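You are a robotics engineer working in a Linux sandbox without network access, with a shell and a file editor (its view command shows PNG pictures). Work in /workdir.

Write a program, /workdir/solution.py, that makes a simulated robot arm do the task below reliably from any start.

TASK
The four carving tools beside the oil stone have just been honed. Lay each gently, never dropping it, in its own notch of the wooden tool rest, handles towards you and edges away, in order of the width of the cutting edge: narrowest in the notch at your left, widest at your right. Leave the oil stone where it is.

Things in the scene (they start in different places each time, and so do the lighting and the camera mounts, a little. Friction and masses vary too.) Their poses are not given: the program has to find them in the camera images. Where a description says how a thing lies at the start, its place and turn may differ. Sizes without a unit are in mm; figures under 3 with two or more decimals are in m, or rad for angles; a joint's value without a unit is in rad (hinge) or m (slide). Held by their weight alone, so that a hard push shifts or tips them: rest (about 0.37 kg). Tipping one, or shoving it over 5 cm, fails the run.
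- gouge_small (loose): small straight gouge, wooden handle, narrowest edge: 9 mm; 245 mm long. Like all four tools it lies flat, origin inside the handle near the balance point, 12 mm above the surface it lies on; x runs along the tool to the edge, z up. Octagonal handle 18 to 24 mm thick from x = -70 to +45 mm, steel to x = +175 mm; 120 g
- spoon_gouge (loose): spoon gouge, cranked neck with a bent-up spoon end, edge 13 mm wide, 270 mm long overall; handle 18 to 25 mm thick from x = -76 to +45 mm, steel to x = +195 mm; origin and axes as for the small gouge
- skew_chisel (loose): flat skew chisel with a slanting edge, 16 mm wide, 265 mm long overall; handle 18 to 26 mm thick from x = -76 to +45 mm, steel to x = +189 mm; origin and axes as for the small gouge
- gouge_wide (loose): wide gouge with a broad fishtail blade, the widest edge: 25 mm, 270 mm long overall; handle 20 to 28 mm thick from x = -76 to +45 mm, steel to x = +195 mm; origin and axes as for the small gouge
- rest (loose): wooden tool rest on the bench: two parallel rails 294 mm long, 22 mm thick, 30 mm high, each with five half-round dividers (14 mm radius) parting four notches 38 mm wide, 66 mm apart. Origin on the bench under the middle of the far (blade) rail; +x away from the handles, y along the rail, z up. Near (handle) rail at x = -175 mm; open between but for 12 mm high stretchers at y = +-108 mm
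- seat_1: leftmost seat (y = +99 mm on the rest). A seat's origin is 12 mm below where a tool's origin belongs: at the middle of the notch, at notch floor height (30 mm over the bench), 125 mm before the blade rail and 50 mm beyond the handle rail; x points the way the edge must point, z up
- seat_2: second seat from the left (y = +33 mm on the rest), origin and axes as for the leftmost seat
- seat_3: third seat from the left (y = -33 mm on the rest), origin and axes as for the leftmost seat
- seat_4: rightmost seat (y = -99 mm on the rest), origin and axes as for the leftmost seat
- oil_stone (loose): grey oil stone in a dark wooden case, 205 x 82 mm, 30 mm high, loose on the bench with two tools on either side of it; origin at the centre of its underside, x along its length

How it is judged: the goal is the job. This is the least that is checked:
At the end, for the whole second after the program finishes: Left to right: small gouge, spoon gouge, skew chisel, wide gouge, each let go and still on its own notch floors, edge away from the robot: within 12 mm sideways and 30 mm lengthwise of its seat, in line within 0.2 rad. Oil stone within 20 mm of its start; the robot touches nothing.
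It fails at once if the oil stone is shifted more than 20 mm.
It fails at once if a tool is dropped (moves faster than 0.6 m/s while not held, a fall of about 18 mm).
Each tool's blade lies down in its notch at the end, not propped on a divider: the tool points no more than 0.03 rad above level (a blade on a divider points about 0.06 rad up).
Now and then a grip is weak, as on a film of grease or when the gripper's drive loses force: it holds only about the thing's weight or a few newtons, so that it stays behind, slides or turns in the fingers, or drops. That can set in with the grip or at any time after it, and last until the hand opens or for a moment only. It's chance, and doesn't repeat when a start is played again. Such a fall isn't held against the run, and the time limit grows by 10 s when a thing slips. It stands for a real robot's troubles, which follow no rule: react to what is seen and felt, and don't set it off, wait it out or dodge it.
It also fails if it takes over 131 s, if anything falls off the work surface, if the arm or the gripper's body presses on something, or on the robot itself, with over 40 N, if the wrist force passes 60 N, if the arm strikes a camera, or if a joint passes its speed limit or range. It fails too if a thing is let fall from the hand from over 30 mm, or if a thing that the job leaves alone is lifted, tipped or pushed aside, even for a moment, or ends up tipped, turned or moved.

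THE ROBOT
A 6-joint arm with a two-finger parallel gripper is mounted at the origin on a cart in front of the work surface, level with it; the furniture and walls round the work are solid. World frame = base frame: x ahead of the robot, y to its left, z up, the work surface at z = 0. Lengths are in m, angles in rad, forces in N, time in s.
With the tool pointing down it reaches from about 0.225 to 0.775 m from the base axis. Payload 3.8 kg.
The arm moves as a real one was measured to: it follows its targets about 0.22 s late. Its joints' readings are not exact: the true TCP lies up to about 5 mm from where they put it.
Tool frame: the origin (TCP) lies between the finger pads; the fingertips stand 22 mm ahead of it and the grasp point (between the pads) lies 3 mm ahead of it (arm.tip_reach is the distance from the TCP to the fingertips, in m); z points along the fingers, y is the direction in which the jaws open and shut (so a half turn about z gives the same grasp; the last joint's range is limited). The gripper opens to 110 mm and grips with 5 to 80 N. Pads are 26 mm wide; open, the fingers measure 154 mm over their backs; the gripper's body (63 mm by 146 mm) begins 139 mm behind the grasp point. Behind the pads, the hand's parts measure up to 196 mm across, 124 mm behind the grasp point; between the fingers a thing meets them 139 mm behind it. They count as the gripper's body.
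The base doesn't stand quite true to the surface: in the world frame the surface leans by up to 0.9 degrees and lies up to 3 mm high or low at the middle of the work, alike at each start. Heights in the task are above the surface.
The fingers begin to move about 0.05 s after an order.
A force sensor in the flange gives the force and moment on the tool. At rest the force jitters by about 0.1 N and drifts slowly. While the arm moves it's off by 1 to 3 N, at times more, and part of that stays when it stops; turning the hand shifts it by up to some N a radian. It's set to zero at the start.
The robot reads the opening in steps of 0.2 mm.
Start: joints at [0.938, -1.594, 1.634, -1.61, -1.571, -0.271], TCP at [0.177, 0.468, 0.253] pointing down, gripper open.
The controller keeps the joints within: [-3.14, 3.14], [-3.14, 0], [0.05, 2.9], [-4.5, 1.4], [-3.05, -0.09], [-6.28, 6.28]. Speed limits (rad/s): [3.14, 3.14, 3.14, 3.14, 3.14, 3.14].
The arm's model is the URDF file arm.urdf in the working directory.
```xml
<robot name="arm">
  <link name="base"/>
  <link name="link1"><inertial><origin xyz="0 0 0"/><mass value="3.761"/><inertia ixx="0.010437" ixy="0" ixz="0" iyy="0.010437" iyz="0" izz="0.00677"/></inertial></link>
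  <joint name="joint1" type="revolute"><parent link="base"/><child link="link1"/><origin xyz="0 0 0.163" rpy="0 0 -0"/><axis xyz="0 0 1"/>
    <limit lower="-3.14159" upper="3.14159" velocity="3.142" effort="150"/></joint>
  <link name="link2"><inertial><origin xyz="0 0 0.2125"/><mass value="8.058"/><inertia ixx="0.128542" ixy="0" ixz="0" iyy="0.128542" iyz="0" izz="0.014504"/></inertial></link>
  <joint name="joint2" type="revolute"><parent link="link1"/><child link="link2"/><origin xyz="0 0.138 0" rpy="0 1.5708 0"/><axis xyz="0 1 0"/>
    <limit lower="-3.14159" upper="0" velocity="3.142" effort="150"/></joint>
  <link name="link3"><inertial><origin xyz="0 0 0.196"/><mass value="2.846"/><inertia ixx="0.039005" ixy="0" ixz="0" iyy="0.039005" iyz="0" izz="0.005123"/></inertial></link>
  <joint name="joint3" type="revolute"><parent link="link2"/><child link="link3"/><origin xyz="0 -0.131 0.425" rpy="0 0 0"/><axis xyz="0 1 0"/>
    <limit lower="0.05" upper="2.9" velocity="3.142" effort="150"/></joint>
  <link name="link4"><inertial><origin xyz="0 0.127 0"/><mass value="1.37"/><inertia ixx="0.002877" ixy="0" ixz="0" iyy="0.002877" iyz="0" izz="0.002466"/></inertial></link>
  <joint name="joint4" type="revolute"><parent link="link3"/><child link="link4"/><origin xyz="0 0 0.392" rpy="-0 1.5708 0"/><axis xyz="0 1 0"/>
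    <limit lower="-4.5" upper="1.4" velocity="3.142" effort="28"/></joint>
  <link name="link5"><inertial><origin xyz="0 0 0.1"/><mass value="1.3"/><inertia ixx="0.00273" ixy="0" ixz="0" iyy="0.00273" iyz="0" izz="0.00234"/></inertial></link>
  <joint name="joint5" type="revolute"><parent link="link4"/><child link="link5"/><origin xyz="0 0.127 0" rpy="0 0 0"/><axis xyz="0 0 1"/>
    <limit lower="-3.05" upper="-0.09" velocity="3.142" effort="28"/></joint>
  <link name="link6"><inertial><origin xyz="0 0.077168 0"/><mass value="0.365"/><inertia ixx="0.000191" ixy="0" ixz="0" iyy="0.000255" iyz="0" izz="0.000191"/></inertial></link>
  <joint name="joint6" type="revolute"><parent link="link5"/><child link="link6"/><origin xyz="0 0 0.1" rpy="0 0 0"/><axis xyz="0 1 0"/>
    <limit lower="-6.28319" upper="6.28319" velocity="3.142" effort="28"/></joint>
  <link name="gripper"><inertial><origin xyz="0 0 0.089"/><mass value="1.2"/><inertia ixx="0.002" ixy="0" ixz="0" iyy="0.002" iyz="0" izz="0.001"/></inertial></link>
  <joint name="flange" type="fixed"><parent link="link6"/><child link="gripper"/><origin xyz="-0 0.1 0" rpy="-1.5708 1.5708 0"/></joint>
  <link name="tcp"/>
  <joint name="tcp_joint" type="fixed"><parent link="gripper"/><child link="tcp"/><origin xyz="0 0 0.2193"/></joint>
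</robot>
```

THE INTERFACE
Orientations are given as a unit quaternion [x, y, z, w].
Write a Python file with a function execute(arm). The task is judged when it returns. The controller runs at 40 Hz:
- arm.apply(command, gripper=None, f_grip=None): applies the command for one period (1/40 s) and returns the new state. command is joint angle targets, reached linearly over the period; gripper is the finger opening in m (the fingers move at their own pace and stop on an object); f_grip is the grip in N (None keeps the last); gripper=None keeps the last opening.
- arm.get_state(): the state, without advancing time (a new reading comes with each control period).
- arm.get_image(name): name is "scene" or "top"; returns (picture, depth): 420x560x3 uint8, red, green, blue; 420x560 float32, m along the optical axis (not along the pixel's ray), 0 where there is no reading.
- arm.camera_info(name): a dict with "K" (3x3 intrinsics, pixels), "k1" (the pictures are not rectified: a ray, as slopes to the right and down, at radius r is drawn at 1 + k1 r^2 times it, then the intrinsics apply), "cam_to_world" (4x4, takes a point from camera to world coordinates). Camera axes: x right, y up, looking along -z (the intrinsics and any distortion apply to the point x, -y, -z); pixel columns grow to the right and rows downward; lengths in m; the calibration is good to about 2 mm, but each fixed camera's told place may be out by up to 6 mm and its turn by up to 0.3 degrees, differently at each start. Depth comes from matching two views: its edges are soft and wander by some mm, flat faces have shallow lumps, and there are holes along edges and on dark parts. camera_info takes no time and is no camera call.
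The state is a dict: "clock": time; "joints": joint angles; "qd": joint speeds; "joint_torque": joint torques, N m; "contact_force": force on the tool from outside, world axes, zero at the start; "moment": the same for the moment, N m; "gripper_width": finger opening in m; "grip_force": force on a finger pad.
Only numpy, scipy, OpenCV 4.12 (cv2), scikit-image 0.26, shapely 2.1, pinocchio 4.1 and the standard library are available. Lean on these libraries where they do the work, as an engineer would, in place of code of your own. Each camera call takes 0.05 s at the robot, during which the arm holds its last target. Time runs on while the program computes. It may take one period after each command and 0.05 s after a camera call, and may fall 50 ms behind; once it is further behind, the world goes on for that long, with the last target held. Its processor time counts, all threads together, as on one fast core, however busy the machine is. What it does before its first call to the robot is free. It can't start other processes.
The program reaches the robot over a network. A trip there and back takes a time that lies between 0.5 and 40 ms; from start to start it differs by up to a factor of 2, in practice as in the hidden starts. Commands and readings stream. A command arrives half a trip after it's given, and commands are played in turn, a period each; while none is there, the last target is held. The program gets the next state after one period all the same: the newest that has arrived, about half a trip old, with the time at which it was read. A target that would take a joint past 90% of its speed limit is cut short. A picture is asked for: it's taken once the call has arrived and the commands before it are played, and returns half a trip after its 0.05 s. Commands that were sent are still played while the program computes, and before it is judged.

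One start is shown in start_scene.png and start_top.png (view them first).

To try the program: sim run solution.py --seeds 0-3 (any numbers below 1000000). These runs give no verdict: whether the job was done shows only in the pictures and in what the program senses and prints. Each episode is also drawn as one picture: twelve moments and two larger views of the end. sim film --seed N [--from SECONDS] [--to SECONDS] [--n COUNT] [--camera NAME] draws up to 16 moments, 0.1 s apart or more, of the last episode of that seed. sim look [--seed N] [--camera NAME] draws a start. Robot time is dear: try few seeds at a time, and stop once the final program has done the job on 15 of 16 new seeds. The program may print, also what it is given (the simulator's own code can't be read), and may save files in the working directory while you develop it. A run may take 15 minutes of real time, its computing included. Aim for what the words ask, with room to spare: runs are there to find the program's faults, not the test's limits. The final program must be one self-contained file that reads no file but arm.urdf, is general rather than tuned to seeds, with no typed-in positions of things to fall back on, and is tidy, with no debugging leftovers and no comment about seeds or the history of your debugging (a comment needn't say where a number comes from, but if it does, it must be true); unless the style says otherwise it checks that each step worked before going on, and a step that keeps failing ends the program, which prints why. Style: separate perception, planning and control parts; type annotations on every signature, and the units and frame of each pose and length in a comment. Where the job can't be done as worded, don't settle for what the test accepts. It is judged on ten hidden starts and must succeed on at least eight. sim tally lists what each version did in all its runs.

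View /workdir/start_scene.png

View /workdir/start_top.png

```bash
cd /workdir; ls -la; sim --help; sim run --help; sim look --help; nproc; python3 -V; python3 -c "import matplotlib; print('mpl')"
```

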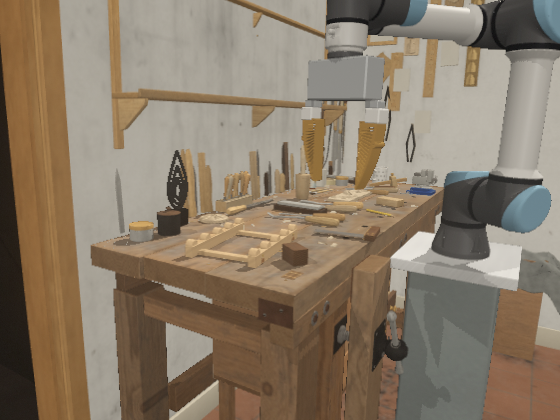

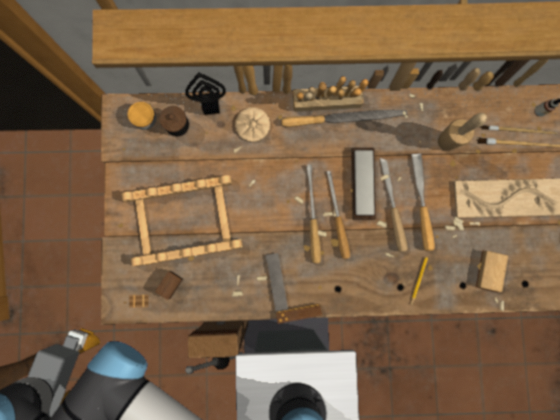

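```text
total 576
drwxr-xr-x  3 agent agent   4096 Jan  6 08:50 .
drwxr-xr-x 23 root  root    4096 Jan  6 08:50 ..
-rw-r--r--  1 agent agent   2853 Jan  1  1970 arm.urdf
drwxr-xr-x  2 agent agent   4096 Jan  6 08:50 pics
-rw-r--r--  1 agent agent 279433 Jan  1  1970 start_scene.png
-rw-r--r--  1 agent agent 289271 Jan  1  1970 start_top.png
usage: sim [-h] {run,look,film,tally} ...

positional arguments:
  {run,look,film,tally}

options:
  -h, --help            show this help message and exit
usage: sim run [-h] [--seeds SEEDS] [--film] program

positional arguments:
  program

options:
  -h, --help     show this help message and exit
  --seeds SEEDS
  --film
usage: sim look [-h] [--seed SEED] [--camera CAMERA]

options:
  -h, --help       show this help message and exit
  --seed SEED
  --camera CAMERA
4
Python 3.13.15
Traceback (most recent call last):
  File "<string>", line 1, in <module>
    import matplotlib; print('mpl')
    ^^^^^^^^^^^^^^^^^
ModuleNotFoundError: No module named 'matplotlib'
```

```bash
cd /workdir; mkdir -p data; cat > grab.py <<'E'
import numpy as np, pickle, time, os, glob
def execute(arm):
    d={}
    for n in ("top","scene"):
        d[n]=[arm.get_image(n) for _ in range(4)]
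        d[n+"_info"]=arm.camera_info(n)
    d["state"]=arm.get_state()
    print(d["top_info"],d["scene_info"],d["state"],[a for a in dir(arm) if a[0]!='_'],arm.tip_reach)
    k=len(glob.glob("data/g*.pkl"))
    pickle.dump(d,open(f"data/g{k}_{os.getpid()}.pkl","wb"))
E
time sim run grab.py --seeds 0-1; ls data pics; sim tally
```

```text
seed 0: ran (1.89 s)
  peaks (forces smoothed over 0.04 s; joint_speed as a share of its limit): {'wrist_N': 0.03, 'joint_speed': 0.0}
  printed:
    {'K': array([[495.94648941,   0.        , 280.73252932],
           [  0.        , 495.94648941, 207.79499351],
           [  0.        ,   0.        ,   1.        ]]), 'k1': 0.027918520192057802, 'cam_to_world': array([[ 0.00263077,  0.99100096, -0.1338289 ,  0.38735053],
           [-0.99992919,  0.00416018,  0.01114977,  0.079231  ],
           [ 0.01160619,  0.13379009,  0.99094173,  1.35506929],
           [ 0.        ,  0.        ,  0.        ,  1.        ]])} {'K': array([[436.40838474,   0.        , 276.89671482],
           [  0.        , 436.40838474, 205.42937699],
           [  0.        ,   0.        ,   1.        ]]), 'k1': -0.030534661756774623, 'cam_to_world': array([[-0.87041899,  0.07616269, -0.48638466, -0.14714819],
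           [-0.49182597, -0.17839936,  0.85222115,  1.21691605],
           [-0.02186326,  0.98100607,  0.19274097,  0.31307497],
           [ 0.        ,  0.        ,  0.        ,  1.        ]])} {'clock': 0.5833, 'joints': array([ 0.937716, -1.594284,  1.633764, -1.610304, -1.570764, -0.271308]), 'qd': array([ 0.00112722,  0.00128573, -0.00114599, -0.00262639,  0.00407278,
           -0.0004794 ]), 'joint_torque': array([ 6.81707004e-02, -2.32552445e+01, -2.46176330e+01, -2.84840369e+00,
           -2.04591995e-03, -1.59692426e-02]), 'contact_force': array([-0.06996076,  0.07209651, -0.15242755]), 'moment': array([-0.01302786,  0.00368336,  0.00033421]), 'grip_force': 0.0, 'gripper_width': 0.110484} ['IKError', 'apply', 'camera_info', 'get_image', 'get_state', 'tip_reach'] 0.022
seed 1: ran (1.86 s)
  peaks (forces smoothed over 0.04 s; joint_speed as a share of its limit): {'wrist_N': 0.03, 'joint_speed': 0.0}
  printed:
    {'K': array([[495.94648941,   0.        , 280.73252932],
           [  0.        , 495.94648941, 207.79499351],
           [  0.        ,   0.        ,   1.        ]]), 'k1': 0.027918520192057802, 'cam_to_world': array([[-0.01922538,  0.99381182, -0.10940044,  0.38713375],
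           [-0.99971545, -0.01756263,  0.01614216,  0.0684978 ],
           [ 0.01412091,  0.10967965,  0.99386668,  1.35068816],
           [ 0.        ,  0.        ,  0.        ,  1.        ]])} {'K': array([[436.40838474,   0.        , 276.89671482],
           [  0.        , 436.40838474, 205.42937699],
           [  0.        ,   0.        ,   1.        ]]), 'k1': -0.030534661756774623, 'cam_to_world': array([[-8.56622629e-01,  1.01085078e-01, -5.05944145e-01,
            -1.30981177e-01],
           [-5.15942232e-01, -1.69985078e-01,  8.39588403e-01,
             1.23532582e+00],
           [-1.13309606e-03,  9.80248377e-01,  1.97767126e-01,
             3.15592742e-01],
           [ 0.00000000e+00,  0.00000000e+00,  0.00000000e+00,
             1.00000000e+00]])} {'clock': 0.55, 'joints': array([ 0.937692, -1.594344,  1.633764, -1.610316, -1.570824, -0.271308]), 'qd': array([ 0.00037393,  0.00337936, -0.00120044, -0.00171071, -0.00186777,
            0.00015455]), 'joint_torque': array([ 8.38004330e-03, -2.32605666e+01, -2.46230062e+01, -2.85077027e+00,
            3.20483556e-02, -4.04954582e-03]), 'contact_force': array([-0.03231006,  0.00864725,  0.26233858]), 'moment': array([ 0.00285221, -0.00021818,  0.00614986]), 'grip_force': 0.0, 'gripper_width': 0.110484} ['IKError', 'apply', 'camera_info', 'get_image', 'get_state', 'tip_reach'] 0.022
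2 run
data:
g0_926.pkl
g1_925.pkl

pics:
version 1, grab.py: 2 runs, on seeds 0-1; peak wrist force 0 N, highest fall 0 mm, largest shift of a thing to be left alone 0 mm
The program as it stands hasn't run.

real	0m7.916s
user	0m0.028s
sys	0m0.005s
```

```bash
cd /workdir; sed -i 's/^    print.*//; s/range(4)/range(8)/' grab.py; for s in 2 3 4 5 6 7; do sim run grab.py --seeds $s | head -1; done; ls data pics
cat > v.py <<'E'
import pickle,glob,numpy as np,cv2
fs=sorted(glob.glob("data/g*.pkl"),key=lambda f:int(f.split('g')[1].split('_')[0]))
def ortho(img,info,z=0.0,res=0.001,xr=(0.15,0.85),yr=(-0.5,0.65),interp=cv2.INTER_CUBIC):
    xs=np.arange(xr[1],xr[0],-res);ys=np.arange(yr[1],yr[0],-res)
    X,Y=np.meshgrid(xs,ys,indexing='ij')
    P=np.stack([X,Y,np.full_like(X,z),np.ones_like(X)],-1)@np.linalg.inv(info['cam_to_world']).T
    a=P[...,0]/-P[...,2];b=P[...,1]/P[...,2];f=1+info['k1']*(a*a+b*b);K=info['K']
    return cv2.remap(img,(K[0,0]*a*f+K[0,2]).astype('f4'),(K[1,1]*b*f+K[1,2]).astype('f4'),interp)
def cloud(dep,info):
    v,u=np.mgrid[:420,:560];K=info['K'];a=(u-K[0,2])/K[0,0];b=(v-K[1,2])/K[1,1];a0,b0=a,b
    for _ in range(4):
        f=1+info['k1']*(a*a+b*b);a=a0/f;b=b0/f
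    return (np.stack([a*dep,-b*dep,-dep,np.ones_like(a)],-1)@info['cam_to_world'].T)[...,:3]
if __name__=="__main__":
  for i,f in enumerate(fs):
    d=pickle.load(open(f,'rb'));info=d['top_info']
    im=np.mean([x[0] for x in d['top']],0).astype('f4')
    D=np.array([x[1] for x in d['top']]);n=(D>0).sum(0);dep=D.sum(0)/np.maximum(n,1)
    print(i,np.std([x[0].astype(float) for x in d['top']],0).mean(),np.median(D.std(0)[n==len(D)]))
    z=cloud(dep,info)[...,2].astype('f4');z[n==0]=-1
    o=ortho(im,info,0.012).clip(0,255).astype('u1')[...,::-1]
    zz=ortho(z,info,0.012,interp=cv2.INTER_NEAREST)
    c=cv2.applyColorMap(((zz+0.01)/0.06*255).clip(0,255).astype('u1'),cv2.COLORMAP_TURBO);c[zz<-.9]=0
    cv2.imwrite(f"data/o{i}.png",np.vstack([o,c]))
E
python3 v.py
```

View /workdir/data/o0.png

View /workdir/data/o2.png

```text
seed 2: ran (2.42 s)
seed 3: ran (2.4 s)
seed 4: ran (2.3 s)
seed 5: ran (2.43 s, 0.05 s of it while the program computed)
seed 6: ran (2.51 s, 0.06 s of it while the program computed)
seed 7: ran (2.41 s, 0.05 s of it while the program computed)
data:
g0_926.pkl
g1_925.pkl
g2_969.pkl
g3_982.pkl
g4_995.pkl
g5_1008.pkl
g6_1021.pkl
g7_1034.pkl

pics:
0 0.5410470777888031 0.0026461114
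1 0.5298621970207068 0.0026440152
2 0.6218933184786345 0.003081627
3 0.6141649934018597 0.0030681936
4 0.6322605429578264 0.0029624174
5 0.6435226122373031 0.0030664094
6 0.6648256224968644 0.0030600089
7 0.6598455589136298 0.002974807
```

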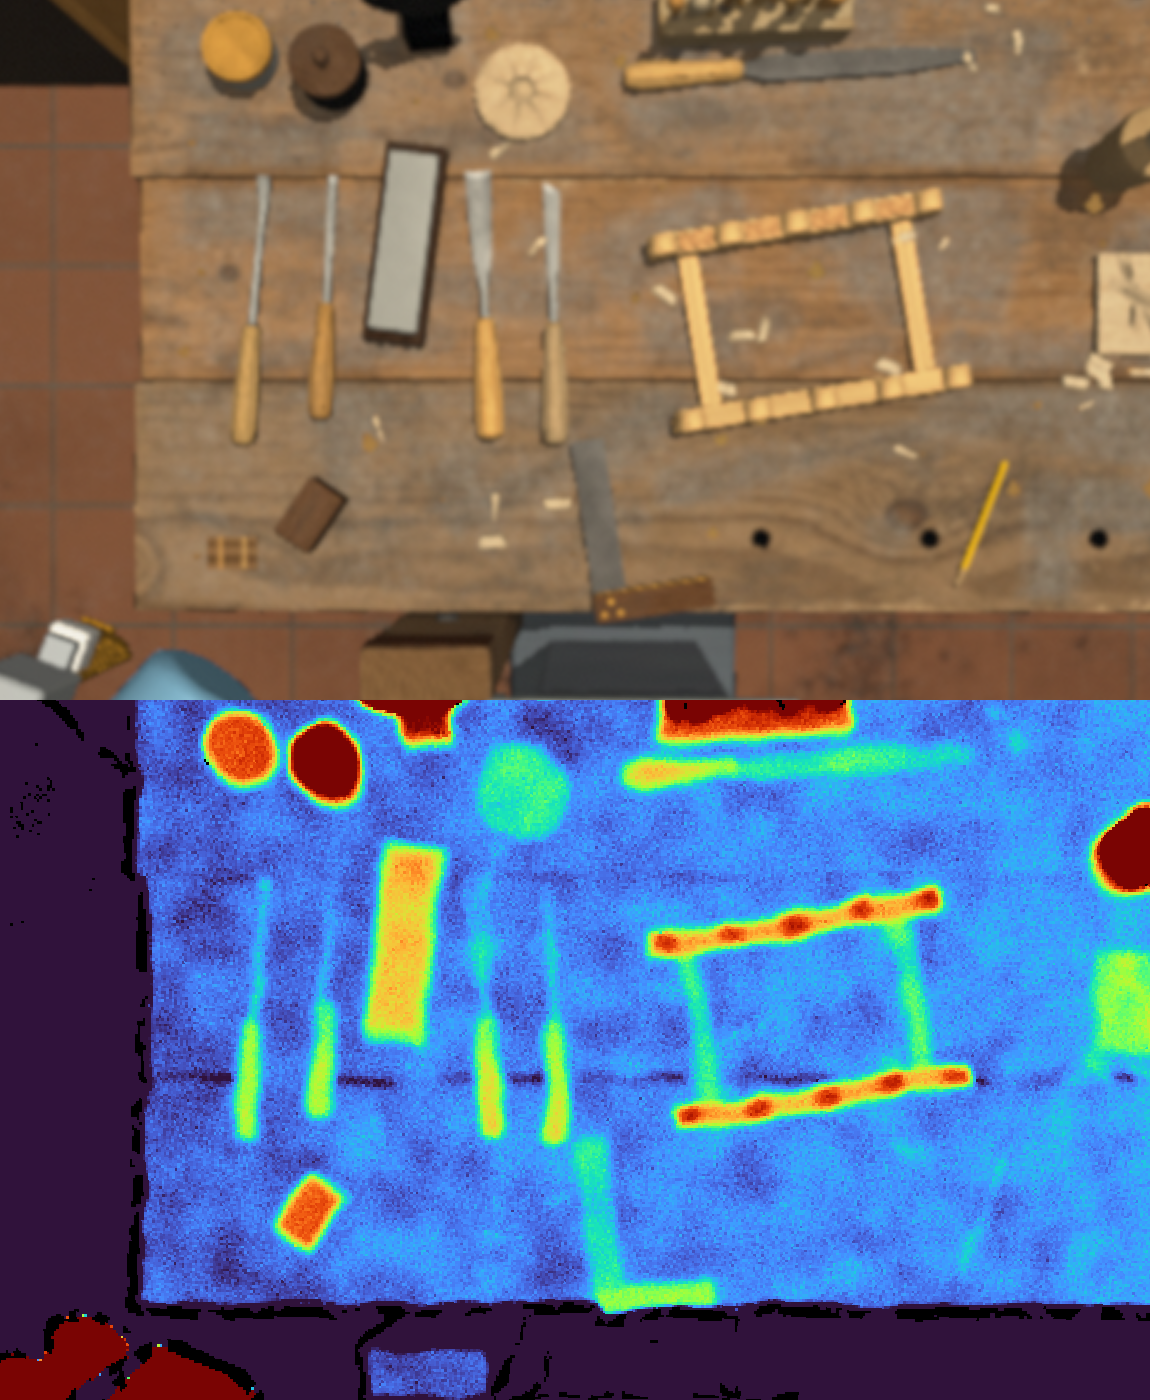

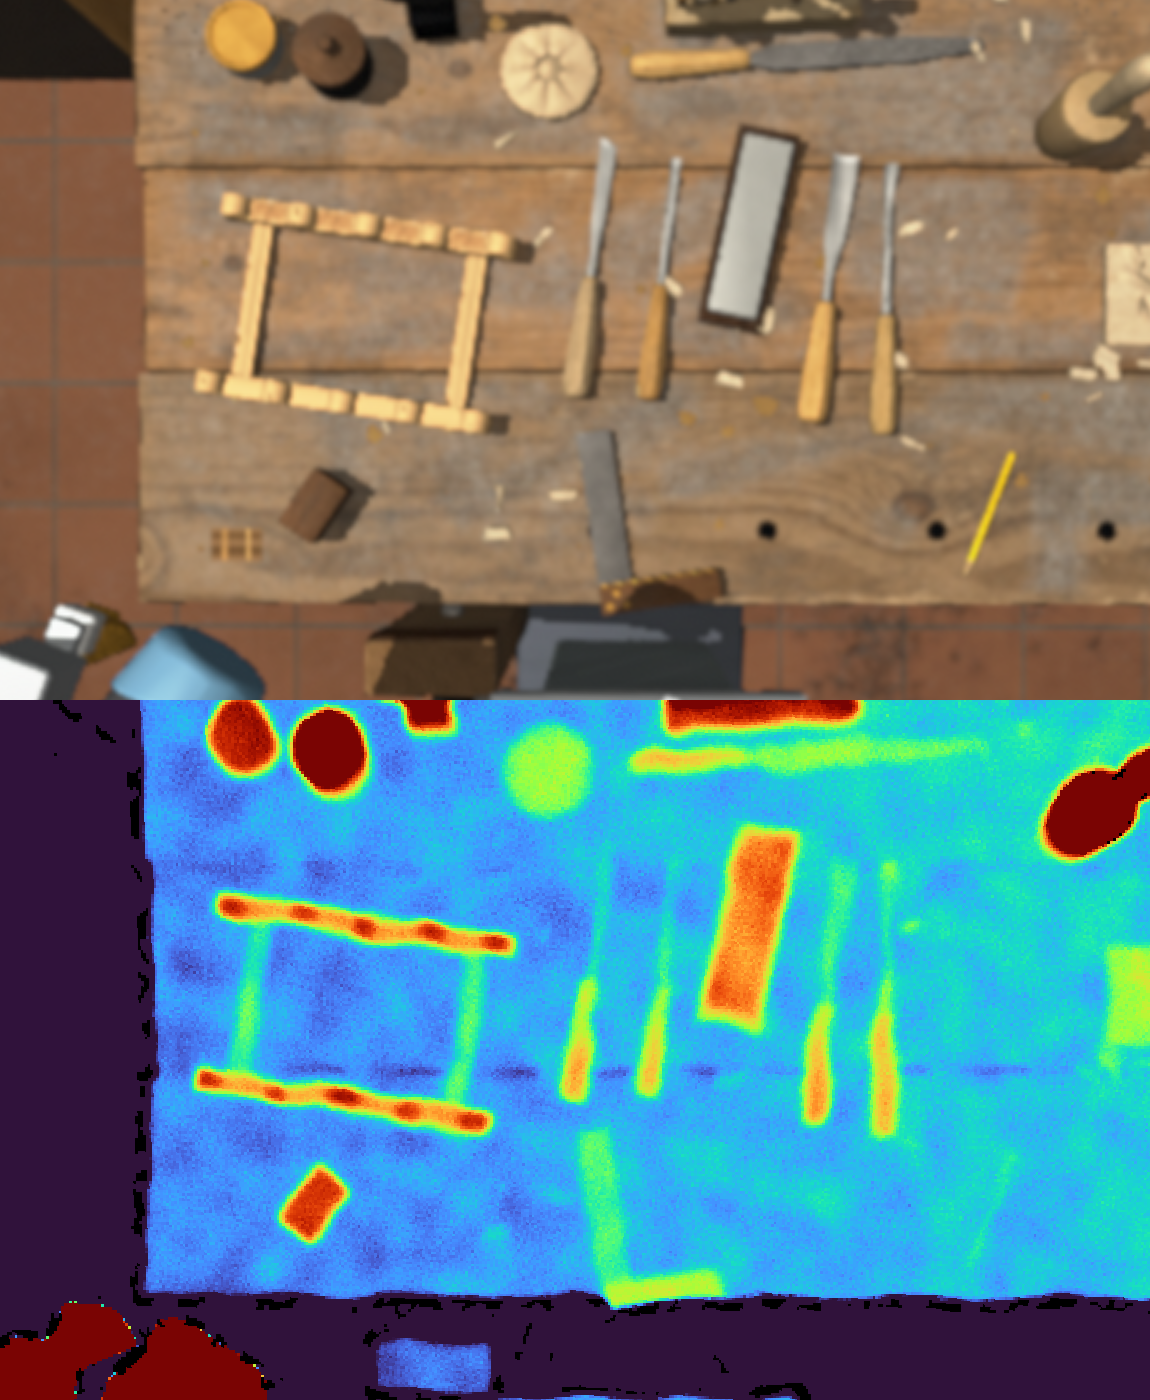

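```bash
cd /workdir; python3 -c "
import cv2,numpy as np
L=[cv2.imread(f'data/o{i}.png')[80:520,130:1130] for i in (1,3,4,5,6,7)]
cv2.imwrite('data/m.png',np.vstack([np.hstack(L[i:i+2]) for i in (0,2,4)]))
import pickle,v
d=pickle.load(open(v.fs[0],'rb'))
im=np.mean([x[0] for x in d['scene']],0)[150:300,130:430,::-1]
cv2.imwrite('data/s.png',cv2.resize(im,None,fx=5,fy=5,interpolation=cv2.INTER_CUBIC))
"
```

View /workdir/data/m.png

View /workdir/data/s.png

```text
[ WARN:0@0.253] global loadsave.cpp:1063 imwrite_ Unsupported depth image for selected encoder is fallbacked to CV_8U.
```

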